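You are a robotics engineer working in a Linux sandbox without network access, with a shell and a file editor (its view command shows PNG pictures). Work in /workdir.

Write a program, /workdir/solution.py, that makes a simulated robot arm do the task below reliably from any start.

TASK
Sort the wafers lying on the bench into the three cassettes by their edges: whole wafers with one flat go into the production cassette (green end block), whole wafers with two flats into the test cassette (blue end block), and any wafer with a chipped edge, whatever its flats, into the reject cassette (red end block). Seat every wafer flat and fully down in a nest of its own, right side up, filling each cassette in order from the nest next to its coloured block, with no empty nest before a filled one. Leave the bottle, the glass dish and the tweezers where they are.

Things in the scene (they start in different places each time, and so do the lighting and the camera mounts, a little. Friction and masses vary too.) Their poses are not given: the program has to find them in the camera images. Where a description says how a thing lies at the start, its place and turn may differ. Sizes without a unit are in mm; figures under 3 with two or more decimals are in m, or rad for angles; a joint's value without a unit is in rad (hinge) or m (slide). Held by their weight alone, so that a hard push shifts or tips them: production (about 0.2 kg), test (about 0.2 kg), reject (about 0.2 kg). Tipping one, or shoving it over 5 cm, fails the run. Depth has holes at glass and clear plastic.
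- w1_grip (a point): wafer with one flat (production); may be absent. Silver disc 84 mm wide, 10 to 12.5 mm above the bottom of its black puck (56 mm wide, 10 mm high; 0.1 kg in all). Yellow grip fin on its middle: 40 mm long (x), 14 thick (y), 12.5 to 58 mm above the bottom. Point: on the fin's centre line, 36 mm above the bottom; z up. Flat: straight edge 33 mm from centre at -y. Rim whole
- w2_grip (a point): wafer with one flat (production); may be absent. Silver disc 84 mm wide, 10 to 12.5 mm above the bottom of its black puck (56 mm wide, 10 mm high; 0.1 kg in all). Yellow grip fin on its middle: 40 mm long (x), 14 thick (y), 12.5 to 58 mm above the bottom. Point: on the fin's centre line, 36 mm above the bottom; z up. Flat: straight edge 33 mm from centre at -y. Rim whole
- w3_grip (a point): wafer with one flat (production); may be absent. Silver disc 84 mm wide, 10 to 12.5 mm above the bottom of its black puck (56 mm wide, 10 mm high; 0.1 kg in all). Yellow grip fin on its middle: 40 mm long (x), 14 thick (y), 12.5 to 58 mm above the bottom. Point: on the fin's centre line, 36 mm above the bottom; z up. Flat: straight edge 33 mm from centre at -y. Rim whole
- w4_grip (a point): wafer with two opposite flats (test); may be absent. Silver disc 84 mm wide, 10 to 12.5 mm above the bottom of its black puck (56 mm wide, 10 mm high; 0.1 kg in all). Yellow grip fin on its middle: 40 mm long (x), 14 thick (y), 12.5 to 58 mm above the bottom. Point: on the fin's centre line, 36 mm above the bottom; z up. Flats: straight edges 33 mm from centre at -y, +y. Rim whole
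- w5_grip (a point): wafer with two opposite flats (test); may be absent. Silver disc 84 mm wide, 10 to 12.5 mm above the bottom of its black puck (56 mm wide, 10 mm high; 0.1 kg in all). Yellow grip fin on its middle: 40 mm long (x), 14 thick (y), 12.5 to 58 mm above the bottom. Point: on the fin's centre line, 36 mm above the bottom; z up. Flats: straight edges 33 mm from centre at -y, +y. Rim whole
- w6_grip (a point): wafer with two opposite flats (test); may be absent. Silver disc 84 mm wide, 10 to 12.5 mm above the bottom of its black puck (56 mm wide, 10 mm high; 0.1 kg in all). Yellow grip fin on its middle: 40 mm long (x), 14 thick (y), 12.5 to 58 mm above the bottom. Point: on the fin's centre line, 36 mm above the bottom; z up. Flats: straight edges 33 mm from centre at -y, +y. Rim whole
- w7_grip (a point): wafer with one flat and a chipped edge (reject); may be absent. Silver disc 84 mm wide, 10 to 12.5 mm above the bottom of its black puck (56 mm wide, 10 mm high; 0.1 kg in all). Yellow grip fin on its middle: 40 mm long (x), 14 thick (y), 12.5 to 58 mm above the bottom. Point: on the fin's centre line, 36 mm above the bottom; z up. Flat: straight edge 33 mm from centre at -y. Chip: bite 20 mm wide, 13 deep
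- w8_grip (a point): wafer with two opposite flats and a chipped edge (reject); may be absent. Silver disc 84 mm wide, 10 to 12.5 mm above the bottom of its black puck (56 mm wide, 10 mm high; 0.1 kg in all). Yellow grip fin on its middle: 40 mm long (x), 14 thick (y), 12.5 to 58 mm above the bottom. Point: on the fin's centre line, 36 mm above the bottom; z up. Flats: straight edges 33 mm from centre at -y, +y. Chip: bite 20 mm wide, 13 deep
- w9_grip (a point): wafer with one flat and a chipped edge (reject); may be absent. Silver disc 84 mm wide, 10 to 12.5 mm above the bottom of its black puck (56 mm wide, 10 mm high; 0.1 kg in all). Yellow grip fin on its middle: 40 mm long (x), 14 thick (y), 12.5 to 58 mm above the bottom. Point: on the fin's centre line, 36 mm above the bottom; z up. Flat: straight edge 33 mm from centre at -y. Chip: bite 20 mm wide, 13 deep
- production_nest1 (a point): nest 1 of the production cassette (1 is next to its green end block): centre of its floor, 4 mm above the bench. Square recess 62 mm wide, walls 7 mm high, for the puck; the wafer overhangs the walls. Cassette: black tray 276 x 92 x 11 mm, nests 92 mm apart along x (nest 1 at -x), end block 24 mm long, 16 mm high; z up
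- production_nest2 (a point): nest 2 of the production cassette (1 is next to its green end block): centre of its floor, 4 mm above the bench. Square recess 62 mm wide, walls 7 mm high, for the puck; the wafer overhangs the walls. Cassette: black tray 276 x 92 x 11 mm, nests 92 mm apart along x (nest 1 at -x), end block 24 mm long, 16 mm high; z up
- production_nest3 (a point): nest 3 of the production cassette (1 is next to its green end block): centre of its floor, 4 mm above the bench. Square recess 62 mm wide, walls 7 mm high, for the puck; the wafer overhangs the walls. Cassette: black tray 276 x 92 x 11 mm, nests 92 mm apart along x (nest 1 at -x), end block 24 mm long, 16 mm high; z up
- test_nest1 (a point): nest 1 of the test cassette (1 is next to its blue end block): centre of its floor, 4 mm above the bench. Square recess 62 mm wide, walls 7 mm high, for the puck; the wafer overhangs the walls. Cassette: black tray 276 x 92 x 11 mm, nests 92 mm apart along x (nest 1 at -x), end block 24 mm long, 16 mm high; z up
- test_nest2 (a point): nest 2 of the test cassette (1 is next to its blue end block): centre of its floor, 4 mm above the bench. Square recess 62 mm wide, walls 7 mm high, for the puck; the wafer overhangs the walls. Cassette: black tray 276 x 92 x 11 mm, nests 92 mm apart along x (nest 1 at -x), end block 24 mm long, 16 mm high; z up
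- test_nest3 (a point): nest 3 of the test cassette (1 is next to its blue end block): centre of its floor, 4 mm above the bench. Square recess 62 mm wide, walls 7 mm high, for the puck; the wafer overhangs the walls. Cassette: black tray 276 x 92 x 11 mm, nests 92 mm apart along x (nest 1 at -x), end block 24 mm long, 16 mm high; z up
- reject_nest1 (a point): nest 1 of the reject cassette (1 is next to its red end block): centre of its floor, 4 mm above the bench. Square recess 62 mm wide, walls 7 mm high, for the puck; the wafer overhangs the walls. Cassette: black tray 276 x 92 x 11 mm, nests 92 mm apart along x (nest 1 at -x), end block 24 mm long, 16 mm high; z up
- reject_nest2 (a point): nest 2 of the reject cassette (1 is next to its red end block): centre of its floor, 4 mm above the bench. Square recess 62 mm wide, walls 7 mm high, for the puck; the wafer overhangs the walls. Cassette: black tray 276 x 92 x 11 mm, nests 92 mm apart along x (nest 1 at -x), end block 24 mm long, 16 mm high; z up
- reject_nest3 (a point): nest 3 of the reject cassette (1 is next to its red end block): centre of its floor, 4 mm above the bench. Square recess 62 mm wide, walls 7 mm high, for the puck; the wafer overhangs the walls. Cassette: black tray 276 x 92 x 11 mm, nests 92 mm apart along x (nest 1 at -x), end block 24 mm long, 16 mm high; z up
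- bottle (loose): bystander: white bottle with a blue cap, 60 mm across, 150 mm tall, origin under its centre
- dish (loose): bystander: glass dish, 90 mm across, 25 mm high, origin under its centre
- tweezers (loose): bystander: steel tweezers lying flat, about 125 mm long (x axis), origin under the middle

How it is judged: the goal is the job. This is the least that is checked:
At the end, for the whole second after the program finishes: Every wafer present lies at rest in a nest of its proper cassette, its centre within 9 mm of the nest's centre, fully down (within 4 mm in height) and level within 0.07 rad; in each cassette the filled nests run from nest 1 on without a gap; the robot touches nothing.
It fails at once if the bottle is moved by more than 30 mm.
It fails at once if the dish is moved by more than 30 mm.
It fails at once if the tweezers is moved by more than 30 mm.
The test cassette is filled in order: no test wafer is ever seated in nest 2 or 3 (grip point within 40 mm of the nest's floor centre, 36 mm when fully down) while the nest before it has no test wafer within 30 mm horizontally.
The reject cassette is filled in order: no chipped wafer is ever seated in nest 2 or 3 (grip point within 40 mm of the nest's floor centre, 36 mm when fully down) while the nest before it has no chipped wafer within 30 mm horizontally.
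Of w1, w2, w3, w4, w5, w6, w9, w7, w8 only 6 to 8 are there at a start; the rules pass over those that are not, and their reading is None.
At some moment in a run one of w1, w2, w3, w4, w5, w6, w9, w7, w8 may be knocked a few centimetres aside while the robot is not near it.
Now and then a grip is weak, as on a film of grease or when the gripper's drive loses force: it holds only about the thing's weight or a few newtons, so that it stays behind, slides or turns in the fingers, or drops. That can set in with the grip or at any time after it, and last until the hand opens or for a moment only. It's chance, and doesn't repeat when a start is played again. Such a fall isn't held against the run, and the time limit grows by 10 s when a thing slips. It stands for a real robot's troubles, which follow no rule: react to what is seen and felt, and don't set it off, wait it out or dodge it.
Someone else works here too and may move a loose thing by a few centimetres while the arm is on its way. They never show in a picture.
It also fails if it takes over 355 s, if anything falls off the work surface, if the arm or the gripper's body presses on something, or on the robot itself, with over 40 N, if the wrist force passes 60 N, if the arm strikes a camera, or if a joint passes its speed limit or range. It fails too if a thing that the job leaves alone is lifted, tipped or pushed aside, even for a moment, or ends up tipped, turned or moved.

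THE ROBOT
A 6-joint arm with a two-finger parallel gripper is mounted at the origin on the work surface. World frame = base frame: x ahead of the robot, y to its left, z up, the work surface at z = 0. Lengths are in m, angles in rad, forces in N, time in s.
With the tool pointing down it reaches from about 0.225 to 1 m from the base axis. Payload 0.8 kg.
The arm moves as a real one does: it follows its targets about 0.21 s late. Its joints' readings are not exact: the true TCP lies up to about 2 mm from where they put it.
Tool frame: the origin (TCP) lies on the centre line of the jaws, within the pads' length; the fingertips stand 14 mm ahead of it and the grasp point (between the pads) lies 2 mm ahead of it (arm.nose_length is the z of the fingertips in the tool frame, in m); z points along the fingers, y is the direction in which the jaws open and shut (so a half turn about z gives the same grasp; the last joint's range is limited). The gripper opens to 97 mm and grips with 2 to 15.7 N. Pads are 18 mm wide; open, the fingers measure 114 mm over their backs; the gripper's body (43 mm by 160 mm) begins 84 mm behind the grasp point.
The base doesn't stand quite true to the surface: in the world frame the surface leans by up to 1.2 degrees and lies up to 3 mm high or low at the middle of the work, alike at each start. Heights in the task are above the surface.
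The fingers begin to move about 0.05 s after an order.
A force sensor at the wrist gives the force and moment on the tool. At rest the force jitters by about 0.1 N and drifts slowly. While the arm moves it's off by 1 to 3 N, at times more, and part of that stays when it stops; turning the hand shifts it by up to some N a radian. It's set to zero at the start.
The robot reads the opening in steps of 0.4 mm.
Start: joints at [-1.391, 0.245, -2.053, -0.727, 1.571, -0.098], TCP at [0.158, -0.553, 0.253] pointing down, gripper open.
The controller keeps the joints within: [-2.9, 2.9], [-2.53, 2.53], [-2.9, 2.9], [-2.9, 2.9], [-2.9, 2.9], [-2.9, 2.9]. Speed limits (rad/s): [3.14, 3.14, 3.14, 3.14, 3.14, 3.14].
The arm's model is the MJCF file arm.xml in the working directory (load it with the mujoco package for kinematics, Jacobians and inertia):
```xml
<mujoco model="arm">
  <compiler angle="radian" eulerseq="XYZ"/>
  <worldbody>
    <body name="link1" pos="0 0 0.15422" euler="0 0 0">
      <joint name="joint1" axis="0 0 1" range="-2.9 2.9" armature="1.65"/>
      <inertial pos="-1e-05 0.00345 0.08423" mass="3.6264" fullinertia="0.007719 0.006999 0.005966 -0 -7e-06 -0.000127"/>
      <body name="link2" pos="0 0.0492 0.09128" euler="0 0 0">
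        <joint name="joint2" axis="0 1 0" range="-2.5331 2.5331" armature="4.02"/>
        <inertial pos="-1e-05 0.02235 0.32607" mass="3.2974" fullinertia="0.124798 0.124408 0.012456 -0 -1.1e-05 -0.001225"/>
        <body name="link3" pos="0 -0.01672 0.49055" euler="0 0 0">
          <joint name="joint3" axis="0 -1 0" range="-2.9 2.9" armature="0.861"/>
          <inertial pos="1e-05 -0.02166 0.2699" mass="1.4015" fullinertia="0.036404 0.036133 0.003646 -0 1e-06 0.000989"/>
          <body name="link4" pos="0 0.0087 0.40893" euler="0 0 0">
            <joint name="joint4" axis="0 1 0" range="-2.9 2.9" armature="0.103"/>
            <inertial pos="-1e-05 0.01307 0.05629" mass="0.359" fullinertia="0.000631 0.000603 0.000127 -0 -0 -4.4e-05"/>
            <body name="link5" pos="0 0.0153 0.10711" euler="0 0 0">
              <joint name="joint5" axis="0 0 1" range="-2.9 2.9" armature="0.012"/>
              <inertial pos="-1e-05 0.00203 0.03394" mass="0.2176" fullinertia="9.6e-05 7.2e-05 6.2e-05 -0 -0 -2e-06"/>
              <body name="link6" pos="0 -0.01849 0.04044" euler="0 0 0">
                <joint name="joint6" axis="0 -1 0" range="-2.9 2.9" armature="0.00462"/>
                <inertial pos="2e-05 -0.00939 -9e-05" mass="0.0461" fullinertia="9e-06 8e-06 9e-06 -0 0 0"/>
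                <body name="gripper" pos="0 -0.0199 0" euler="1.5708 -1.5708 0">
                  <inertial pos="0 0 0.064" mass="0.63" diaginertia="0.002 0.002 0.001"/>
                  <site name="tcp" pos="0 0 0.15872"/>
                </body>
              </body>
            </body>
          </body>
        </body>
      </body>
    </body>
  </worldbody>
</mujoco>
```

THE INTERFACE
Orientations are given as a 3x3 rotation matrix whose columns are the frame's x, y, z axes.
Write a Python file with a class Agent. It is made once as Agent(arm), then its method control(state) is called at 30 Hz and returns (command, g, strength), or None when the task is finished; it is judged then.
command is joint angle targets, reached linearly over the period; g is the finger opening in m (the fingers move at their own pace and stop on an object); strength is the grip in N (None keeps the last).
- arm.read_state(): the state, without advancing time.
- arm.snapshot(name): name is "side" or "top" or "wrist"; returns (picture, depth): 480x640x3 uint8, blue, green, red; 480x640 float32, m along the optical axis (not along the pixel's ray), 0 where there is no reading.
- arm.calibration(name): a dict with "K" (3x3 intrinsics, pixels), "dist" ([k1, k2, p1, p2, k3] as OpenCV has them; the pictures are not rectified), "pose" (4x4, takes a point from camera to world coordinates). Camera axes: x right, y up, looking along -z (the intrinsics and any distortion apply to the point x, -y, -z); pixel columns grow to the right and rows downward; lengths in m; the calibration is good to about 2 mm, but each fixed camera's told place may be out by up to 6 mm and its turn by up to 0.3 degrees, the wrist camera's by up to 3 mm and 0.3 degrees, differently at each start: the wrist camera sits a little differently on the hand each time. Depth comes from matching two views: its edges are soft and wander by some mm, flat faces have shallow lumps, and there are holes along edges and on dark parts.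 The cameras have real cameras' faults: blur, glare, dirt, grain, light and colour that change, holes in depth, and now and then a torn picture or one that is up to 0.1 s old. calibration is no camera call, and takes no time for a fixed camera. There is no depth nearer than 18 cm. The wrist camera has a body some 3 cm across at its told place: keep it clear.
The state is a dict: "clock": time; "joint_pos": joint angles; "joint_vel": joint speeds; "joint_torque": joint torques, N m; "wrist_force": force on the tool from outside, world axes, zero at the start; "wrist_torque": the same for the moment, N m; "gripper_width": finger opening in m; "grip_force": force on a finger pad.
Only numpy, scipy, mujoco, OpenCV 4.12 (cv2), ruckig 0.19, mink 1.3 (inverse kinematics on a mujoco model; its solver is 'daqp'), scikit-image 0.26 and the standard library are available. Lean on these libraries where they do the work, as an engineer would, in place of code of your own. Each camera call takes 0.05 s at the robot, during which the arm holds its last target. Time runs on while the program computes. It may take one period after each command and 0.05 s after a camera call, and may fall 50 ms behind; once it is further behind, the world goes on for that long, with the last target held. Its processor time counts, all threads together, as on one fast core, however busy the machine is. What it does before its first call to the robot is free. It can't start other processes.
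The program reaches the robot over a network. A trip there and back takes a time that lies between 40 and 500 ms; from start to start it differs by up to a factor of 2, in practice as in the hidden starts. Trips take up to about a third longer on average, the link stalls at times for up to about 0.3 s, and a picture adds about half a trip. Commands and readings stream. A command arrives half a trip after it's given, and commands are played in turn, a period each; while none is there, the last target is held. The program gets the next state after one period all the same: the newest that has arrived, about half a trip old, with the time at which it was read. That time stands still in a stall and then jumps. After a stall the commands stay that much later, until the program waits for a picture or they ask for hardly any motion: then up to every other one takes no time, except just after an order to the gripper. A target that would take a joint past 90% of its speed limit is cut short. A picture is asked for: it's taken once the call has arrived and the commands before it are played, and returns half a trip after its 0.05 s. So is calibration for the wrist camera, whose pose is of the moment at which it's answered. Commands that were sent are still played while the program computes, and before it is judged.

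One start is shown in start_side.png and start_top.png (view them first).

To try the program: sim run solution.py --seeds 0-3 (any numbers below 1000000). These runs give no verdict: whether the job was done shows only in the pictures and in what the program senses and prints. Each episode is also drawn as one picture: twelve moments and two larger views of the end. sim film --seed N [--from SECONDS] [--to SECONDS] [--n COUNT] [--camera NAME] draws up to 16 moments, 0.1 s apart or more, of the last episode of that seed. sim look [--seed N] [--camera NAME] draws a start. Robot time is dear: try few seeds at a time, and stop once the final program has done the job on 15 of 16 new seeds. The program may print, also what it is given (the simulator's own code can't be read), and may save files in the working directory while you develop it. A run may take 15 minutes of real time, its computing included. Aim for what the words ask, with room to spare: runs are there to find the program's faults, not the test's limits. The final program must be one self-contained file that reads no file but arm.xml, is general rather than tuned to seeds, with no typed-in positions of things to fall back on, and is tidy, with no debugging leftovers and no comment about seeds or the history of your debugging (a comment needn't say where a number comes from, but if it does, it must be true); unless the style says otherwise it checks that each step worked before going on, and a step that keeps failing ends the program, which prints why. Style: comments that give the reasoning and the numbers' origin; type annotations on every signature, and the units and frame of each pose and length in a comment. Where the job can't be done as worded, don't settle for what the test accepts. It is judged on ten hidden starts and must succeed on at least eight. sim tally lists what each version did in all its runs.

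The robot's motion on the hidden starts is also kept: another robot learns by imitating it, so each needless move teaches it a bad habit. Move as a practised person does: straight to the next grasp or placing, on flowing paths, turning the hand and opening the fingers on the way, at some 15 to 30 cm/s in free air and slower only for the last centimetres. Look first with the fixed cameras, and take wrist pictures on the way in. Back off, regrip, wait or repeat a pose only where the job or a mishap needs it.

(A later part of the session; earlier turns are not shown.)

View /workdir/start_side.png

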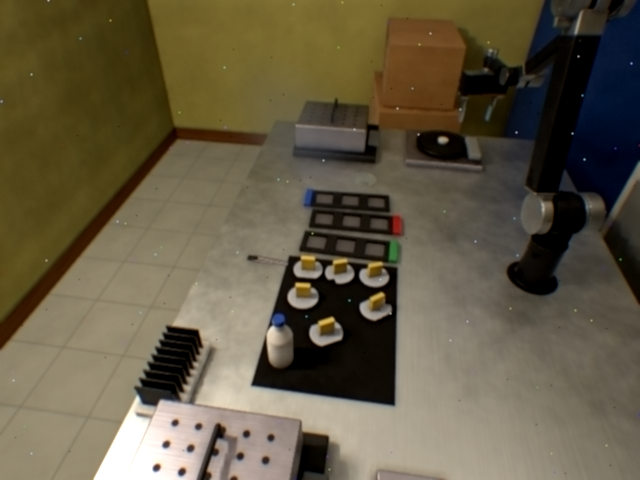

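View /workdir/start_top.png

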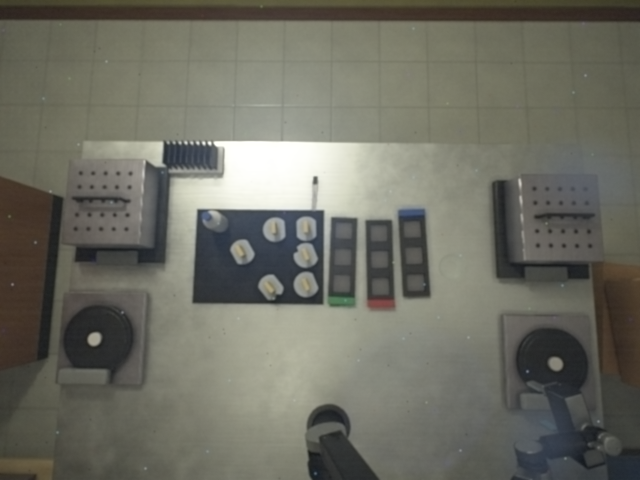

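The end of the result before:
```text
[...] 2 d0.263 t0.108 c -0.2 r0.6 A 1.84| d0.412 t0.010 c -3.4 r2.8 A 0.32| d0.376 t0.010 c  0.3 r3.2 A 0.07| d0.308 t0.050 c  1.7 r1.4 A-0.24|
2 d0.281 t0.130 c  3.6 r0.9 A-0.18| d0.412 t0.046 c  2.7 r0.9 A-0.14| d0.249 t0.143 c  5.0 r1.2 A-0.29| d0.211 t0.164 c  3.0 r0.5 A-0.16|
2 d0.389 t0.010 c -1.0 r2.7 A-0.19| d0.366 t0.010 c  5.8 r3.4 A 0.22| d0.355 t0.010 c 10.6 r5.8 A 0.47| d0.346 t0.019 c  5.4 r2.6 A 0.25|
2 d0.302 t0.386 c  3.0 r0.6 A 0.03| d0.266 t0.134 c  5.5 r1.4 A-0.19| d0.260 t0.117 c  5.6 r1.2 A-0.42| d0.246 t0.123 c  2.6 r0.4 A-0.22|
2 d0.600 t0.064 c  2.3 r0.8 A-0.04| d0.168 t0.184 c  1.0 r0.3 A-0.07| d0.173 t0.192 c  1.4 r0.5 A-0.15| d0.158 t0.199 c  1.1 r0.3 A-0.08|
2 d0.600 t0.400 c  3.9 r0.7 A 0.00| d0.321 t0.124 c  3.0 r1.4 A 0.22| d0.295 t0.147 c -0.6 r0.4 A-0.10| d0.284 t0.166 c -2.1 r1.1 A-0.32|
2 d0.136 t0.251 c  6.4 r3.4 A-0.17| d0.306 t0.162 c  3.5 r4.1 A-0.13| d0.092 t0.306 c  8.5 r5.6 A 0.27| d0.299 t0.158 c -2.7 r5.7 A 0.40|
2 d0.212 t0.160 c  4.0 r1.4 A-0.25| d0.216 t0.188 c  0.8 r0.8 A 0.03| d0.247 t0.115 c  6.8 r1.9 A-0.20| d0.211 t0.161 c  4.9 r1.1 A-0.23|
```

```bash
cd /workdir; cat > solution.py <<'E'
"""Sort wafers into the production, test and reject cassettes by their edges.

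The top camera says roughly where things are. One wrist picture on the way to each wafer gives
its pose and its edge; one on the way to its nest shows the cassette and the held wafer together,
so the camera's mounting error drops out of the 3 mm of play that the puck has in the nest.
Shapes are fitted to depth, because the wrist camera's exposure swings from black to burnt out.

Lengths are in m, angles in rad, times in s, forces in N. A pose is a 4x4 matrix from the named
frame to the world (base) frame unless a comment says otherwise. The frames are
  bench: origin on the work surface, z along its normal;
  wafer: origin at the centre of the disc's top face, x along the fin, z up;
  tray:  origin over the middle nest, level with the wall tops, nest 1 at -x, z up;
  tool:  origin at the TCP, z along the fingers, y across the jaws, the camera on the +x side.
"""
import itertools
from collections.abc import Callable, Generator, Sequence
from dataclasses import dataclass, field
from typing import Any

import cv2
import mujoco
import numpy as np
from scipy.spatial.transform import Rotation

Array = np.ndarray
Outline = Callable[[Array], Array]  # points (..., 2) of a plane -> signed distance, negative inside
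Steps = Generator[None, None, Any]  # a routine that yields once for each control period

# Sizes from the task description (m).
DISC_RADIUS = 0.042
FLAT_DISTANCE = 0.033
DISC_HEIGHT = 0.0125  # the disc's top above the puck's bottom
FIN_HEIGHT = 0.0455  # the fin's top above the disc's top
FIN_HALF = (0.020, 0.007)
NEST_PITCH = 0.092
NEST_HALF = 0.031
NEST_DEPTH = 0.007
TRAY_HALF = (0.138, 0.046)
TRAY_HEIGHT = 0.011
BLOCK_LENGTH = 0.024
BODY_HALF = (0.0215, 0.080)  # the gripper's body along tool x and y
BODY_BEHIND = 0.082  # from the TCP back to the gripper's body
REACH = (0.225, 1.0)  # from the base axis
KINDS = ("test", "production", "reject")  # in the order of the colour channels: blue, green, red

PERIOD = 1 / 30
LEAD = 0.07  # s; targets run ahead by most of the joints' measured 0.11 s time constant
TRAVEL_SPEED = 0.28  # m/s in free air
NEAR_SPEED = 0.16  # m/s going in to and away from a wafer
TURN_SPEED = 1.5  # rad/s, half of the joints' limit
OPENING = 0.040  # 13 mm clear on each side of the fin, the fingers still within the disc's outline
FIRM_GRIP = 15.0
SEATING_GRIP = 6.0  # the arm pushes about 10 N per mm, so let the fin slide if the puck hits a wall
GRIP_HEIGHT = 0.029  # TCP above the disc: part of the held disc is then beyond the 18 cm depth limit
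WAFER_VIEW = (-0.035, 0.0, 0.120)  # TCP, wafer frame: neither the fin nor the fingers hide the rim
NEST_VIEW_BACK = 0.045  # TCP short of the nest along tool x, so that the held disc uncovers it
CARRY_HEIGHT = 0.085  # TCP above the bench: a short fall, yet the tray is beyond the depth limit
TRIES = 4


class Failure(Exception):
    """A step keeps failing, so the program has to end."""


# ---------------------------------------------------------------------------------- geometry

def offset(x: float = 0.0, y: float = 0.0, z: float = 0.0, yaw: float = 0.0) -> Array:
    """Pose of a frame that is shifted (m) and turned about z (rad) within its parent."""
    c, s = np.cos(yaw), np.sin(yaw)
    return np.array([[c, -s, 0, x], [s, c, 0, y], [0, 0, 1, z], [0, 0, 0, 1.0]])


DOWN = np.diag([1.0, -1.0, -1.0, 1.0])  # between a frame with z up and a tool frame with z down


def to_world(pose: Array, points: Array) -> Array:
    """Points (..., 3) of the pose's frame in its parent's (m)."""
    return points @ pose[:3, :3].T + pose[:3, 3]


def to_local(pose: Array, points: Array) -> Array:
    """Points (..., 3) of the parent's frame in the pose's (m)."""
    return (points - pose[:3, 3]) @ pose[:3, :3]


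def leaned(pose: Array, normal: Array) -> Array:
    """The pose, turned in place by the least angle that lays its z along the unit normal (world)."""
    axis = np.cross(pose[:3, 2], normal)
    result = pose.copy()
    result[:3, :3] = Rotation.from_quat([*axis, 1 + pose[:3, 2] @ normal]).as_matrix() @ pose[:3, :3]
    return result


def heading(pose: Array) -> float:
    """Direction of the pose's x axis about the parent's z (rad)."""
    return float(np.arctan2(pose[1, 0], pose[0, 0]))


def wrap(angle: float) -> float:
    """The same angle within +-pi."""
    return (angle + np.pi) % (2 * np.pi) - np.pi


def apart(a: Array, b: Array) -> float:
    """Horizontal distance (m) between the origins of two poses."""
    return float(np.linalg.norm(a[:2, 3] - b[:2, 3]))


def tilt_between(a: Array, b: Array) -> float:
    """Angle (rad) between the z axes of two poses."""
    return float(np.arccos(np.clip(a[:3, 2] @ b[:3, 2], -1, 1)))


def grid(half_x: float, half_y: float, step: float) -> Array:
    """Cell centres (rows along x, columns along y, 2) around a plane's origin (m)."""
    axes = [step * np.arange(-round(half / step), round(half / step) + 1) for half in (half_x, half_y)]
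    return np.stack(np.meshgrid(*axes, indexing="ij"), axis=-1)


def shifted(cells: Array, shift: Sequence[float]) -> Array:
    """Plane points (m) as seen from a frame at shift = (x, y, yaw)."""
    return (cells - shift[:2]) @ offset(yaw=shift[2])[:2, :2]


def box_outline(cells: Array, half: Sequence[float], centre_x: float = 0.0) -> Array:
    """Outline of a rectangle with the given half sizes (m)."""
    return np.maximum(abs(cells[..., 0] - centre_x) - half[0], abs(cells[..., 1]) - half[1])


def fin_outline(cells: Array) -> Array:
    """Outline of the fin's top, wafer frame (m)."""
    return box_outline(cells, FIN_HALF)


def disc_outline(flats: Sequence[int]) -> Outline:
    """Outline of a disc with a flat on each listed side (sign of y), wafer frame (m)."""
    def outline(cells: Array) -> Array:
        distance = np.hypot(cells[..., 0], cells[..., 1]) - DISC_RADIUS
        for side in flats:
            distance = np.maximum(distance, side * cells[..., 1] - FLAT_DISTANCE)
        return distance
    return outline


def tray_outline(filled: Sequence[bool]) -> Outline:
    """Outline of a cassette's walls and end block, filled nests counting as solid, tray frame (m)."""
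    def outline(cells: Array) -> Array:
        distance = box_outline(cells, (TRAY_HALF[0] + BLOCK_LENGTH / 2, TRAY_HALF[1]), -BLOCK_LENGTH / 2)
        for index, full in enumerate(filled):
            if not full:
                recess = box_outline(cells, (NEST_HALF, NEST_HALF), (index - 1) * NEST_PITCH)
                distance = np.maximum(distance, -recess)
        return distance
    return outline


@dataclass(eq=False)
class Wafer:
    pose: Array  # wafer frame
    flats: tuple[int, ...] = ()  # the sides (sign of y) that have a flat
    kind: str | None = None  # None until the edge has been seen clearly


@dataclass(eq=False)
class Cassette:
    pose: Array  # tray frame
    filled: list[bool] = field(default_factory=lambda: [False] * 3)

    def seat(self, nest: int) -> Array:
        """Pose of a wafer that is fully down in the nest (0 is next to the block)."""
        return self.pose @ offset((nest - 1) * NEST_PITCH, 0, DISC_HEIGHT - NEST_DEPTH)

    def holds(self, nest: int, wafer: Array) -> bool:
        """Whether a wafer at this pose is seated. With its puck on a wall it would lean by
        7 / 56 = 0.12 rad and stand 3.5 mm high, or lie level and 7 mm high."""
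        x, y, z = to_local(self.seat(nest), wafer[:3, 3])
        return max(abs(x), abs(y)) < 0.006 and abs(z) < 0.003 and tilt_between(self.pose, wafer) < 0.05


# -------------------------------------------------------------------------------- perception

class Lens:
    """A camera's intrinsics; camera frame: x right, y up, looking along -z."""

    def __init__(self, calibration: dict[str, Array]) -> None:
        self.matrix, self.distortion = np.array(calibration["K"]), np.array(calibration["dist"])
        pixels = np.stack(np.meshgrid(np.arange(640.0), np.arange(480.0)), axis=-1).reshape(-1, 1, 2)
        ideal = cv2.undistortPointsIter(pixels, self.matrix, self.distortion, None, None,
                                        (cv2.TERM_CRITERIA_COUNT, 15, 0)).reshape(480, 640, 2)
        self.rays = np.dstack([ideal[..., 0], -ideal[..., 1], -np.ones((480, 640))]).astype(np.float32)

    def project(self, points: Array) -> tuple[Array, Array]:
        """Pixel columns and rows of points (m, camera frame)."""
        x, y = -points[..., 0] / points[..., 2], points[..., 1] / points[..., 2]
        k1, k2, p1, p2, k3 = self.distortion
        r2 = x * x + y * y
        gain = 1 + r2 * (k1 + r2 * (k2 + r2 * k3))
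        u = self.matrix[0, 0] * (x * gain + 2 * p1 * x * y + p2 * (r2 + 2 * x * x)) + self.matrix[0, 2]
        v = self.matrix[1, 1] * (y * gain + 2 * p2 * x * y + p1 * (r2 + 2 * y * y)) + self.matrix[1, 2]
        return u.astype(np.float32), v.astype(np.float32)


class View:
    """One picture, with a point (m, world; NaN in depth holes) for each pixel."""

    def __init__(self, lens: Lens, pose: Array, picture: Array, depth: Array) -> None:
        self.lens, self.pose, self.picture = lens, pose, picture
        depth = np.where(depth > 0, depth, np.float32("nan"))
        self.points = cv2.transform(lens.rays * depth[..., None], pose[:3])

    def heights(self, plane: Array) -> Array:
        """Each pixel's height (m) along z of the plane's pose."""
        return cv2.transform(self.points, np.linalg.inv(plane)[2:3])

    def through(self, plane: Array, cells: Array) -> tuple[Array, Array]:
        """What the rays through a grid on the plane hit: points (m, plane's frame) and colours."""
        on_plane = np.dstack([cells, np.zeros(cells.shape[:2])])
        u, v = self.lens.project(to_world(np.linalg.inv(self.pose) @ plane, on_plane))
        points = cv2.remap(self.points, u, v, cv2.INTER_NEAREST, borderValue=(np.nan,) * 3)
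        return to_local(plane, points), cv2.remap(self.picture, u, v, cv2.INTER_LINEAR).astype(float)

    def labels(self, plane: Array, cells: Array, below: float = 0.003, above: float = 0.003) -> Array:
        """For each cell: +1 where a surface lies in the plane, give or take `below` and `above` (m),
        -1 where the ray passes on through it, 0 where it is hidden or there is no depth."""
        rise = self.through(plane, cells)[0][..., 2]
        return np.where(rise < -below, -1.0, np.where(rise < above, 1.0, 0.0))


def fit_plane(pose: Array, points: Array, bands: Sequence[float], stiffness: float = 1e-4) -> Array:
    """Raise and lean the pose onto those points (m, its frame) that lie within ever narrower bands
    (m) of it. Points that spread by less than `stiffness` (m) hardly lean it."""
    points = points[np.isfinite(points[..., 2])]
    design = np.column_stack([points[:, :2], np.ones(len(points))])
    plane = np.zeros(3)
    for band in bands:
        near = abs(points[:, 2] - design @ plane) < band
        if near.sum() < 30:
            break
        prior = near.sum() * stiffness ** 2 * np.diag([1.0, 1.0, 0.0])
        plane = np.linalg.solve(design[near].T @ design[near] + prior, design[near].T @ points[near, 2])
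    normal = pose[:3, :3] @ [-plane[0], -plane[1], 1.0]
    return leaned(pose @ offset(z=plane[2]), normal / np.linalg.norm(normal))


def fit_outlines(parts: Sequence[tuple[Array, Array, Outline]], blurs: Sequence[float]) -> tuple[Array, float]:
    """Slide the outlines of one rigid thing over their (cells, labels) by Gauss-Newton, with edges
    blurred less and less (m). Unknown cells have no vote, so holes don't pull on the result.
    Returns the shift (x, y, yaw) in the cells' frame and the misfit (0 is perfect, 1 is all wrong)."""
    parts = [(cells[labels != 0], labels[labels != 0], outline) for cells, labels, outline in parts]
    shift = np.zeros(3)
    for blur in blurs:
        edges = []
        for cells, labels, outline in parts:
            near = np.flatnonzero(abs(outline(shifted(cells, shift))) < 3 * blur)
            near = near[::1 + len(near) // 2500]
            edges.append((cells[near], labels[near], outline))
        for _ in range(4):
            normal, gradient = np.diag([1e4, 1e4, 10.0]), np.zeros(3)  # damped: no evidence, no move
            for cells, labels, outline in edges:
                distance = outline(shifted(cells, shift))
                slopes = np.stack([outline(shifted(cells, shift + d)) - distance for d in 1e-6 * np.eye(3)])
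                inside = np.tanh(-distance / blur)
                jacobian = -1e6 * slopes * (1 - inside ** 2) / blur
                normal += jacobian * abs(labels) @ jacobian.T
                gradient += jacobian * abs(labels) @ (np.sign(labels) - inside)
            shift += 0.7 * np.linalg.solve(normal, gradient)  # a full step overshoots on sharp labels
    wrong = sum(abs(labels[labels * outline(shifted(cells, shift)) > 0]).sum() for cells, labels, outline in parts)
    return shift, (wrong + 1) / (sum(abs(labels).sum() for _, labels, _ in parts) + 1)


def find_bench(view: View) -> Array:
    """The bench's pose, from the surface within the arm's reach."""
    points = view.points[::3, ::3]
    points = points[np.hypot(points[..., 0], points[..., 1]) < REACH[1]]
    return fit_plane(np.eye(4), points, (0.03, 0.012, 0.006, 0.004, 0.003))


def level_bench(view: View, bench: Array) -> Array:
    """The bench's pose at the height that this camera sees; the cameras differ by up to 1 cm."""
    heights = view.heights(bench)[::4, ::4]
    heights = heights[abs(heights) < 0.015]
    if len(heights) < 500:
        return bench
    return bench @ offset(z=np.median(heights[abs(heights - np.percentile(heights, 15)) < 0.0025]))


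def blobs(mask: Array, least: int) -> list[tuple[Array, Array]]:
    """Rows and columns of each patch of at least so many pixels, bridging narrow holes."""
    count, image, stats, _ = cv2.connectedComponentsWithStats(
        cv2.morphologyEx(mask.astype(np.uint8), cv2.MORPH_CLOSE, np.ones((3, 3), np.uint8)))
    found = []
    for index in range(1, count):
        left, top, width, height, _ = stats[index]
        window = np.s_[top:top + height, left:left + width]
        rows, columns = np.nonzero((image[window] == index) & mask[window])
        if len(rows) >= least:
            found.append((rows + top, columns + left))
    return found


def find_fins(view: View, bench: Array) -> list[Wafer]:
    """Rough wafers, taken to be level: lone things as high as a fin, with a disc around their foot."""
    heights = view.heights(bench)
    cells = grid(0.032, 0.032, 0.002)
    wafers: list[Wafer] = []
    for pixels in sorted(blobs(heights > 0.032, 12), key=lambda patch: -len(patch[0])):
        points = to_local(bench, view.points[pixels][::1 + len(pixels[0]) // 1500])
        top = np.percentile(points[:, 2], 95)
        crest = points[points[:, 2] > top - 0.010, :2]
        size = np.ptp(points[:, :2], axis=0).max()
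        if not (0.042 < top < 0.095 and 0.015 < size < 0.095 and len(crest) > 3
                and REACH[0] < np.linalg.norm(crest.mean(axis=0)) < REACH[1]):
            continue
        along = np.linalg.eigh(np.cov(crest.T))[1][:, 1]
        pose = bench @ offset(*crest.mean(axis=0), DISC_HEIGHT, np.arctan2(along[1], along[0]))
        foot = view.labels(pose, cells, below=0.007, above=0.018)[np.linalg.norm(cells, axis=-1) < 0.032]
        on_disc = (foot > 0).mean() > max(0.1, (foot < 0).mean())
        if on_disc and all(apart(pose, other.pose) > 0.035 for other in wafers):
            wafers.append(Wafer(pose))
    return wafers


def find_tall(view: View, bench: Array, tool: Array) -> Array:
    """Points (m, bench frame) of things taller than a wafer, such as the bottle. What reaches over
    0.19 m or lies close to the tool's pose is the robot itself."""
    heights = view.heights(bench)
    found = [np.empty((0, 3))]
    for pixels in blobs(heights > 0.07, 20):
        if 0.10 < heights[pixels].max() < 0.19:
            points = view.points[pixels][::1 + len(pixels[0]) // 300]
            found.append(to_local(bench, points[np.linalg.norm(points[:, :2] - tool[:2, 3], axis=1) > 0.11]))
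    return np.concatenate(found)


def search_trays(view: View, plane: Array, half: Sequence[float], yaws: Array, filled: Sequence[bool],
                 count: int) -> list[Array]:
    """Poses of the best matches to a cassette within the half sizes (m) of a plane at wall height."""
    step = 0.004
    cells, stencil = grid(half[0] + 0.18, half[1] + 0.18, step), grid(0.18, 0.18, step)
    labels = view.labels(plane, cells, below=0.004, above=0.011).astype(np.float32)
    scores = []
    for yaw in yaws:
        turned = shifted(stencil, (0.0, 0.0, yaw))
        template = -np.sign(tray_outline(filled)(turned)) * (tray_outline([True] * 3)(turned) < 0.010)
        scores.append(cv2.matchTemplate(labels, template.astype(np.float32), cv2.TM_CCORR))
    best, turn = np.max(scores, axis=0), np.argmax(scores, axis=0)
    margin = len(stencil) // 2
    centres = cells[margin:-margin, margin:-margin]
    poses = []
    for _ in range(count):
        cell = np.unravel_index(best.argmax(), best.shape)
        shift = (*centres[cell], yaws[turn[cell]])
        poses.append(plane @ offset(*shift[:2], yaw=shift[2]))
        best[box_outline(shifted(centres, shift), TRAY_HALF) < 0.04] = -np.inf  # trays can't overlap
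    return poses


def fit_tray(view: View, guess: Array, filled: Sequence[bool], close: bool) -> Array | None:
    """The tray's pose near the guess, or None if too little of it is seen or it doesn't match.
    From afar depth is too rough to tell discs and the block from the walls, so they count as solid."""
    step = 0.0015 if close else 0.003
    cells, outline = grid(0.18, 0.064, step), tray_outline(filled)
    pose = guess
    for blurs in ((0.005, 0.003), (step,)):
        if close:
            walls = (outline(cells) < -0.003) & (cells[..., 0] > -TRAY_HALF[0])
            pose = fit_plane(pose, view.through(pose, cells)[0][walls], (0.003, 0.002, 0.0015), 0.01)
        labels = view.labels(pose, cells, *((0.0025, 0.003) if close else (0.004, 0.011)))
        shift, misfit = fit_outlines([(cells, labels * (outline(cells) < 0.010), outline)], blurs)
        pose = pose @ offset(*shift[:2], yaw=shift[2])
    enough = (labels > 0).sum() * step ** 2 > (0.002 if close else 0.009)  # m^2 of solid in sight
    return pose if enough and misfit < (0.08 if close else 0.2) else None


def find_cassettes(top: View, side: View, bench: Array) -> dict[str, Cassette]:
    """The three cassettes by kind, or nothing. They are found by shape; the colours are then dealt
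    out together, so that one block may be lost in glare."""
    empty = [False] * 3
    guesses = search_trays(top, bench @ offset(x=0.55, z=TRAY_HEIGHT), (0.35, 0.6),
                           np.radians(np.arange(0, 360, 5)), empty, 3)
    poses = [fit_tray(top, guess, empty, close=False) for guess in guesses]
    if any(pose is None for pose in poses):
        return {}
    tints = np.zeros((3, 3))
    for (index, pose), view in itertools.product(enumerate(poses), (top, side)):
        block = pose @ offset(x=-TRAY_HALF[0] - BLOCK_LENGTH / 2, z=0.005)
        colour = view.through(block, grid(0.008, 0.034, 0.002))[1].mean(axis=(0, 1))
        tints[index] += (colour - colour.mean()) / (colour.mean() + 20)
    channels = max(itertools.permutations(range(3)), key=lambda order: tints[range(3), order].sum())
    return {KINDS[channel]: Cassette(pose) for channel, pose in zip(channels, poses)}


def track_cassette(view: View, bench: Array, cassette: Cassette, close: bool) -> bool:
    """Update the cassette's pose, searching 5 cm around if it has been moved. True if it was found."""
    local = np.linalg.inv(bench) @ cassette.pose
    guess = bench @ offset(*local[:2, 3], TRAY_HEIGHT, heading(local))
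    pose = fit_tray(view, guess, cassette.filled, close)
    if pose is None:
        guess, = search_trays(view, guess, (0.048, 0.048), np.linspace(-0.35, 0.35, 11), cassette.filled, 1)
        pose = fit_tray(view, guess, cassette.filled, close)
    if pose is not None:
        cassette.pose = pose
    return pose is not None


def find_disc_plane(view: View, guess: Array) -> Array | None:
    """The guessed wafer pose moved onto the disc's plane. RANSAC, as a dropped wafer may lean."""
    cells = grid(0.036, 0.036, 0.002)
    points = view.through(guess, cells)[0][np.linalg.norm(cells, axis=-1) < 0.036]
    points = points[(points[:, 2] > -0.007) & (points[:, 2] < 0.035)]
    if len(points) < 100:
        return None
    a, b, c = points[np.random.default_rng(0).integers(len(points), size=(3, 120))]
    normals = np.cross(b - a, c - a)
    normals *= np.sign(normals[:, 2:]) / (np.linalg.norm(normals, axis=1, keepdims=True) + 1e-12)
    levels = (a * normals).sum(axis=1)
    votes = (abs(points @ normals.T - levels) < 0.0012).sum(axis=0) * (normals[:, 2] > 0.75)
    best = votes.argmax()
    if votes[best] < 80:
        return None
    plane = leaned(guess @ offset(z=levels[best] / normals[best, 2]), guess[:3, :3] @ normals[best])
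    return fit_plane(plane, to_local(plane, to_world(guess, points)), (0.002, 0.0015))


def read_edge(cells: Array, labels: Array, flats: Sequence[int]) -> str | None:
    """The wafer's kind from the labels of its disc's plane (cells in m, wafer frame), or None
    if some stretch of the rim that could hold a chip is not seen clearly."""
    # A chip 20 mm wide and 13 deep takes away the whole of a window 10 mm wide, 2 to 8 mm in from the rim.
    inset = -disc_outline(flats)(cells)
    band = (inset > 0.002) & (inset < 0.008)
    sector = (np.arctan2(cells[band][:, 1], cells[band][:, 0]) // np.radians(5)).astype(int) % 72
    solid = np.bincount(sector, labels[band], 72) / np.bincount(sector, minlength=72)
    weakest = ((solid + np.roll(solid, 1) + np.roll(solid, -1)) / 3).min()
    if weakest < -0.4:
        return "reject"
    if weakest < 0.15 or not flats:
        return None
    return "production" if len(flats) == 1 else "test"


def fit_wafer(view: View, rough: Wafer, others: Sequence[Wafer]) -> Wafer | None:
    """A wafer's full pose and its edge from a wrist picture, or None if the shape doesn't match."""
    pose = find_disc_plane(view, rough.pose)
    if pose is None:
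        return None
    crest = to_local(pose, to_world(rough.pose, np.array([0, 0, FIN_HEIGHT])))
    pose = pose @ offset(*crest[:2])
    cells, fin_cells = grid(0.058, 0.058, 0.001), grid(0.036, 0.026, 0.001)
    points, colours = view.through(pose, cells)
    labels = view.labels(pose, cells)
    fin = (fin_cells, view.labels(pose @ offset(z=FIN_HEIGHT), fin_cells, 0.004, 0.005), fin_outline)
    if (fin[1] > 0).sum() < 100 or (labels < 0).sum() < 500:
        return None

    # Glare and the dark mat leave holes in depth; there the picture tells disc from mat, with less
    # weight. Strong colour means that a fin or a finger pad is in the way.
    grey = colours.mean(axis=-1)
    light, dark = np.median(grey[labels > 0]), np.median(grey[labels < 0])
    if light > dark + 20:
        holes = np.isnan(points[..., 2]) & (np.ptp(colours, axis=-1) < 0.25 * grey + 10)
        labels[holes & (grey > dark + 0.5 * (light - dark))] = 0.5
        labels[holes & (grey < dark + 0.15 * (light - dark))] = -0.3
    for other in others:  # a neighbour's disc may lie right against a flat
        centre = to_local(pose, other.pose[:3, 3])[:2]
        labels[(np.linalg.norm(cells - centre, axis=-1) < DISC_RADIUS + 0.001) & (labels > 0)] *= 0.2

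    fits = {flats: fit_outlines([(cells, labels, disc_outline(flats)), fin], (0.004, 0.002, 0.001))
            for flats in ((-1,), (1,), (-1, 1))}
    shift = min(fits.values(), key=lambda fit: fit[1])[0]
    cells = shifted(cells, shift)
    inside = np.linalg.norm(cells, axis=-1) < DISC_RADIUS - 0.001
    caps = {side: labels[inside & (side * cells[..., 1] > FLAT_DISTANCE + 0.001)].mean() for side in (-1, 1)}
    flats = tuple(side for side, solid in caps.items() if solid < 0.22)
    if (labels[disc_outline(flats)(cells) < -0.002] == -1).mean() > 0.08:  # twice what a chip takes
        return None
    return Wafer(pose @ offset(*shift[:2], yaw=shift[2]), flats, read_edge(cells, labels, flats))


def fit_held(view: View, guess: Array, flats: Sequence[int]) -> Array | None:
    """Pose of the wafer in the fingers, or None if it isn't seen. Only the disc's far corner is
    beyond the depth limit, and gives its height and pitch; the rest is a hole in depth, whose
    outline is true on the picture's right (wafer -y): on the left the stereo shadow widens it."""
    cells = grid(0.06, 0.055, 0.001)
    corner = (disc_outline((-1, 1))(cells) < -0.002) & (cells[..., 1] < -0.012)
    points = view.through(guess, cells)[0][corner]
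    points = points[(points[:, 2] > -0.028) & (points[:, 2] < 0.016)]  # as far as the fin can slide
    pose = guess
    if len(points) > 40:
        level = np.percentile(points[:, 2], 60)
        plane = fit_plane(offset(z=level), points - [0, 0, level], (0.004, 0.002), 0.004)
        centre = points[abs(to_local(plane, points)[:, 2]) < 0.004].mean(axis=0)
        normal = plane[:3, 2] * [1, 0, 1]  # the pads allow no roll
        pose = guess @ leaned(offset(z=centre[2] + centre[0] * normal[0]), normal / np.linalg.norm(normal))
    rise = view.through(pose, cells)[0][..., 2]
    labels = np.where(rise < -0.004, -1.0, 0.5) * ((cells[..., 1] < 0.004) & (cells[..., 0] > -0.012))
    shift, misfit = fit_outlines([(cells, labels, disc_outline(flats))], (0.003, 0.001, 0.0006))
    return pose @ offset(*shift[:2]) if misfit < 0.2 else None
E
cat > an4.py <<'E'
import pickle,glob,time,sys
from solution import *
np.set_printoptions(precision=1,suppress=True)
for f in sorted(glob.glob('data/p1_*')):
    d=pickle.load(open(f,'rb')); t=time.time(); L={n:Lens(c) for n,c in d['cal'].items()}; print('lens',time.time()-t)
    V=[View(L[p['name']],p['pose'],p['im'],p['dep']) for p in d['pics']]
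    t=time.time(); b=find_bench(V[1]); C=find_cassettes(V[1],V[0],b); print(time.time()-t,{k:(c.pose[:3,3]*1e3,round(heading(c.pose),3)) for k,c in C.items()})
    t=time.time(); F=find_fins(V[1],b); tall=find_tall(V[1],b,d['pics'][1]['tcp']); print(time.time()-t,len(F),len(tall))
    for v,p in list(zip(V,d['pics']))[2:]:
        if p['tag']=='pick':
            t=time.time(); bb=level_bench(v,b); fs=find_fins(v,bb); t1=time.time()-t
            tgt=min(fs,key=lambda w:apart(w.pose,p['tcp']@offset(x=.03)))
            print('pick',len(fs),round(t1,3))
            for w in fs:
                t=time.time(); r=fit_wafer(v,w,[o for o in fs if o is not w])
                if r is None: print('    none',w.pose[:3,3]*1e3); continue
                tp=min(F,key=lambda o:apart(o.pose,r.pose))
                print('  *' if w is tgt else '   ',r.pose[:3,3]*1e3,round(np.degrees(heading(r.pose))%180,1),'top',round(np.degrees(heading(tp.pose))%180),r.flats,r.kind,round(tilt_between(r.pose,b),3),round(time.time()-t,3))
                if w is tgt: last=r
        if p['tag']=='gripped':
            if last.pose[:3,0]@p['tcp'][:3,0]<0: last=Wafer(last.pose@offset(yaw=np.pi),tuple(-s for s in last.flats))
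            x=to_local(p['tcp'],last.pose[:3,3]); print('pred',x*1e3); H=offset(x[0],0,x[2])@DOWN
        if p['tag']=='place':
            t=time.time(); h=fit_held(v,p['tcp']@H,last.flats); h=np.linalg.inv(p['tcp'])@h; print('held',h[:3,3]*1e3,np.degrees(h[0,2]).round(1),round(time.time()-t,3))
        if p['tag'] in('place','oblique','mid'):
            close=p['tag']!='mid'; bb=level_bench(v,b) if close else b
            if not close: print(' fins',len(find_fins(v,b)))
            for k,c in C.items():
                c=Cassette(c.pose); t=time.time()
                if track_cassette(v,bb,c,close): print('     ',p['tag'],k,c.pose[:3,3]*1e3,round(heading(c.pose),3),round(time.time()-t,3))
E
OMP_NUM_THREADS=1 python an4.py
```

```text
lens 0.2307720184326172
0.2340540885925293 {}
0.012315034866333008 8 1190
pick 6 0.006
    [569.6  84.8  15. ] 13.4 top 18 (-1, 1) None 0.006 0.023
    [663.7  83.4  13.9] 35.0 top 45 (-1, 1) reject 0.012 0.022
    [455.2 301.9  14.1] 132.1 top 138 (-1, 1) None 0.007 0.026
  * [574.  193.1  13.8] 15.1 top 35 (1,) reject 0.006 0.023
    [468.9 401.5  13.2] 141.2 top 149 (1,) None 0.011 0.023
    [457.4 187.5  15.1] 25.1 top 27 (1,) production 0.01 0.023
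pick 6 0.006
    [463.2  80.3  16.6] 144.8 top 138 (-1, 1) None 0.005 0.024
    [453.6 301.9  14.8] 131.3 top 138 (-1, 1) None 0.007 0.024
    [568.2  85.1  15.5] 13.1 top 18 (-1, 1) None 0.01 0.021
    [467.8 401.4  13.9] 143.4 top 149 (-1, 1) None 0.005 0.021
  * [456.4 187.7  15.8] 26.4 top 27 (1,) None 0.003 0.022
    [660.8  83.6  14.6] 38.0 top 45 (-1, 1) None 0.008 0.017
pick 7 0.005
    [574.9 192.   13.6] 15.1 top 35 (-1, 1) reject 0.003 0.022
    [570.7  83.7  14.7] 12.8 top 18 (-1, 1) test 0.003 0.022
    [459.2 186.1  15. ] 26.6 top 27 (1,) None 0.002 0.023
  * [665.   82.4  13.6] 35.5 top 45 (-1, 1) reject 0.003 0.023
    [670.4 194.3  12.8] 49.7 top 37 (-1,) None 0.007 0.021
    none [474.6  78.7  16.9]
    none [468.4 288.   16.1]
pick 6 0.006
    [456.2 186.3  15.8] 25.9 top 27 (1,) None 0.003 0.022
    [572.7 191.6  14.6] 14.2 top 35 (1,) None 0.007 0.021
  * [568.2  83.   15.8] 12.8 top 18 (-1, 1) test 0.007 0.021
    [662.5  82.   15. ] 35.6 top 45 (-1, 1) reject 0.02 0.021
    [453.9 300.5  14.7] 130.7 top 138 (-1, 1) None 0.005 0.02
    none [474.3  75.5  17.3]
pick 5 0.005
    [571.6 197.8  14.3] 15.2 top 35 (1,) None 0.003 0.02
    [567.6  89.3  15. ] 13.7 top 18 (-1, 1) None 0.004 0.02
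  * [462.5  84.4  16.4] 145.2 top 138 (-1, 1) test 0.001 0.021
    [667.  199.4  13.1] 47.7 top 37 (-1,) None 0.006 0.02
    none [651.5  88.   14.1]
pred [-1.7  1.  28.3]
held [-0.6 -1.9 28.5] 0.4 0.004
held [-0.7 -1.8 28.5] 0.5 0.004
 fins 7
held [-0.7 -2.  28.5] 0.4 0.004
 fins 7
lens 0.21083688735961914
0.17334794998168945 {}
0.011436939239501953 8 876
pick 6 0.008
    [661.6  92.7  12.9] 161.4 top 161 (1,) production 0.007 0.022
    [578.8 102.4  14.1] 47.4 top 55 (-1,) None 0.005 0.021
  * [662.  201.4  12.1] 139.5 top 136 (-1, 1) test 0.005 0.023
    [459.1  85.6  16. ] 2.0 top 0 (-1, 1) None 0.002 0.022
    [571.2 306.3  12.8] 19.4 top 20 (-1, 1) None 0.013 0.019
    none [747.9 594.4   7.7]
pick 6 0.007
    [460.7  85.6  15.8] 1.4 top 0 (-1, 1) None 0.002 0.022
    [580.1 103.   14. ] 48.5 top 55 (-1,) None 0.004 0.022
    [458.3 311.8  14.3] 40.6 top 39 (1,) None 0.004 0.022
    [464.6 403.6  13.7] 138.8 top 134 (1,) reject 0.009 0.023
  * [461.3 194.1  15. ] 19.7 top 21 (-1, 1) reject 0.005 0.022
    [662.4  93.2  13.1] 160.9 top 161 (1,) None 0.016 0.021
pick 2 0.006
    [661.6 199.3  11.4] 139.7 top 136 (-1, 1) None 0.005 0.022
  * [661.5  91.   12.4] 161.8 top 161 (1,) production 0.005 0.023
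pick 5 0.007
    [461.8 194.   15.8] 19.8 top 21 (-1, 1) reject 0.007 0.026
    [460.6  85.7  16.5] 1.2 top 0 (-1, 1) None 0.004 0.023
  * [580.5 103.   14.7] 48.2 top 55 (-1,) production 0.004 0.022
    [458.6 311.4  14.8] 41.0 top 39 (-1, 1) None 0.003 0.024
    [662.9  93.2  13.9] 160.8 top 161 (-1, 1) None 0.012 0.021
pick 6 0.006
    [461.7 192.3  15.1] 19.4 top 21 (-1, 1) reject 0.008 0.023
  * [460.7  83.7  16. ] 1.7 top 0 (-1, 1) test 0.008 0.023
    [458.9 309.7  14.5] 41.7 top 39 (1,) None 0.007 0.025
    [580.5 100.8  14.3] 46.7 top 55 (1,) None 0.007 0.022
    none [476.1 391.3  13.8]
    none [555.7 302.   13.8]
pred [-0.4 -0.4 28.3]
held [-0.1 -0.1 28.9] -0.2 0.005
held [-0.3  0.1 28.9] -0.4 0.005
 fins 7
held [-0.  -0.  28.9] -0.2 0.005
 fins 7
lens 0.22061681747436523
0.1842052936553955 {}
0.009730100631713867 6 736
pick 6 0.007
  * [569.5 306.5  13.3] 137.9 top 135 (1,) reject 0.004 0.023
    [449.8 309.   14.9] 17.9 top 18 (1,) None 0.012 0.022
    [448.1  91.5  15.6] 178.8 top 1 (-1, 1) None 0.004 0.023
    none [558.8 104.4  15.9]
    [456.9 192.8  15.2] 7.0 top 179 (1,) reject 0.006 0.024
    none [870.1 399.5   9.5]
pick 4 0.006
    [451.  307.   14.8] 19.2 top 18 (-1, 1) None 0.005 0.022
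    [449.3  90.1  17.4] 178.4 top 1 (-1, 1) None 0.009 0.021
    [561.7  94.6  16.2] 141.8 top 147 (-1, 1) None 0.005 0.021
  * [458.1 191.2  16.1] 7.6 top 179 (1,) reject 0.005 0.021
pick 4 0.006
    [563.3  93.5  15. ] 142.4 top 147 (-1, 1) None 0.006 0.022
    [570.9 303.4  12.5] 137.4 top 135 (1,) reject 0.005 0.022
    none [470.8 187.9  16.5]
  * [669.9  92.6  13.9] 38.2 top 31 (-1,) production 0.004 0.023
pick 4 0.006
    [666.4  94.7  14.8] 37.5 top 31 (1,) None 0.007 0.022
  * [560.   95.3  16. ] 142.6 top 147 (-1, 1) test 0.006 0.022
    [446.8  90.4  17.8] 178.8 top 1 (1,) None 0.025 0.022
    [566.9 305.3  15.7] 135.6 top 135 (1,) reject 0.02 0.021
pick 4 0.005
    [458.3 190.4  15.9] 6.1 top 179 (1,) None 0.002 0.022
    [450.7 305.6  14.5] 18.9 top 18 (-1, 1) None 0.004 0.023
    [561.5  93.2  15.9] 139.1 top 147 (-1, 1) None 0.012 0.021
  * [449.3  89.1  17.2] 178.2 top 1 (-1, 1) test 0.008 0.022
pred [-0.4 -0.4 27.1]
held [ 0.6  0.5 27.8] -0.5 0.005
held [ 0.6  0.  27.9] -0.2 0.005
 fins 5
held [ 0.4  0.7 27.8] -0.4 0.005
 fins 5
```

```bash
cd /workdir; cat > an5.py <<'E'
import pickle,glob,time,sys
import solution as S
from solution import *
np.set_printoptions(precision=3,suppress=True)
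ims=[];tr=[]
re=S.read_edge
def spy(c,l,f):
    im=np.dstack([127+127*l]*3); im[abs(disc_outline(f)(c))<.0004]=(0,0,255); ims.append(cv2.resize(im.astype(np.uint8),None,fx=3,fy=3,interpolation=0)); return re(c,l,f)
S.read_edge=spy
for f in sorted(glob.glob('data/p1_*')):
    d=pickle.load(open(f,'rb')); L={n:Lens(c) for n,c in d['cal'].items()}
    V=[View(L[p['name']],p['pose'],p['im'],p['dep']) for p in d['pics']]
    b=find_bench(V[1]); print(b[:3,2],b[:3,3])
    for g in search_trays(V[1], b @ offset(x=0.55, z=TRAY_HEIGHT), (0.35, 0.6),np.radians(np.arange(0, 360, 5)), [0]*3, 3):
        cells=grid(.18,.064,.003); o=tray_outline([0]*3); l=V[1].labels(g,cells,.004,.011)*(o(cells)<.01)
        print(g[:3,3],heading(g),fit_outlines([(cells,l,o)],(.005,.003,.003)),(l>0).sum()*9e-6)
        im=np.dstack([127+127*l]*3); im[abs(o(cells))<.0012]=(0,0,255); tr.append(cv2.resize(im.astype(np.uint8),(195,549),interpolation=0))
    for v,p in list(zip(V,d['pics']))[2:7]:
        fs=find_fins(v,level_bench(v,b)); tgt=min(fs,key=lambda w:apart(w.pose,p['tcp']@offset(x=.03))); fit_wafer(v,tgt,[o for o in fs if o is not tgt])
cv2.imwrite('pics/a.png',np.vstack([np.hstack(ims[i:i+5]) for i in (0,5,10)]+[np.hstack(tr)]))
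E
python an5.py
```

View /workdir/pics/a.png

```text
[0.014 0.004 1.   ] [0.    0.    0.008]
[ 0.558 -0.288  0.012] 3.1415631899637098 (array([ 0.001, -0.002, -0.019]), np.float64(0.18640093786635403)) 0.013842
[ 0.554 -0.036  0.011] -2.9463626083435444e-05 (array([-0.   ,  0.001,  0.007]), np.float64(0.20522607163828538)) 0.014301000000000001
[ 0.55  -0.16   0.012] 0.08724551033410256 (array([ 0.   , -0.002, -0.047]), np.float64(0.20591681312243704)) 0.015768
[0.01  0.009 1.   ] [0.    0.    0.014]
[ 0.562 -0.052  0.02 ] -0.08730874114403159 (array([-0.002,  0.001,  0.039]), np.float64(0.17550542045121595)) 0.014931
[ 0.562 -0.284  0.022] -4.208203029005154e-05 (array([-0.   , -0.001, -0.038]), np.float64(0.1751611013473931)) 0.014904
[ 0.57  -0.168  0.021] 3.141550571559503 (array([ 0.001, -0.002, -0.046]), np.float64(0.19302870533099004)) 0.014904
[0.013 0.008 1.   ] [0.    0.    0.012]
[ 0.562 -0.284  0.018] -0.08732207435365273 (array([0.001, 0.   , 0.043]), np.float64(0.16091281451141018)) 0.014427
[ 0.57  -0.164  0.017] 3.141541002155125 (array([-0.   , -0.001,  0.023]), np.float64(0.19191327278054499)) 0.013824
[ 0.566 -0.052  0.016] -0.08732207435365273 (array([-0.   ,  0.001,  0.042]), np.float64(0.18248388986526068)) 0.013905
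```

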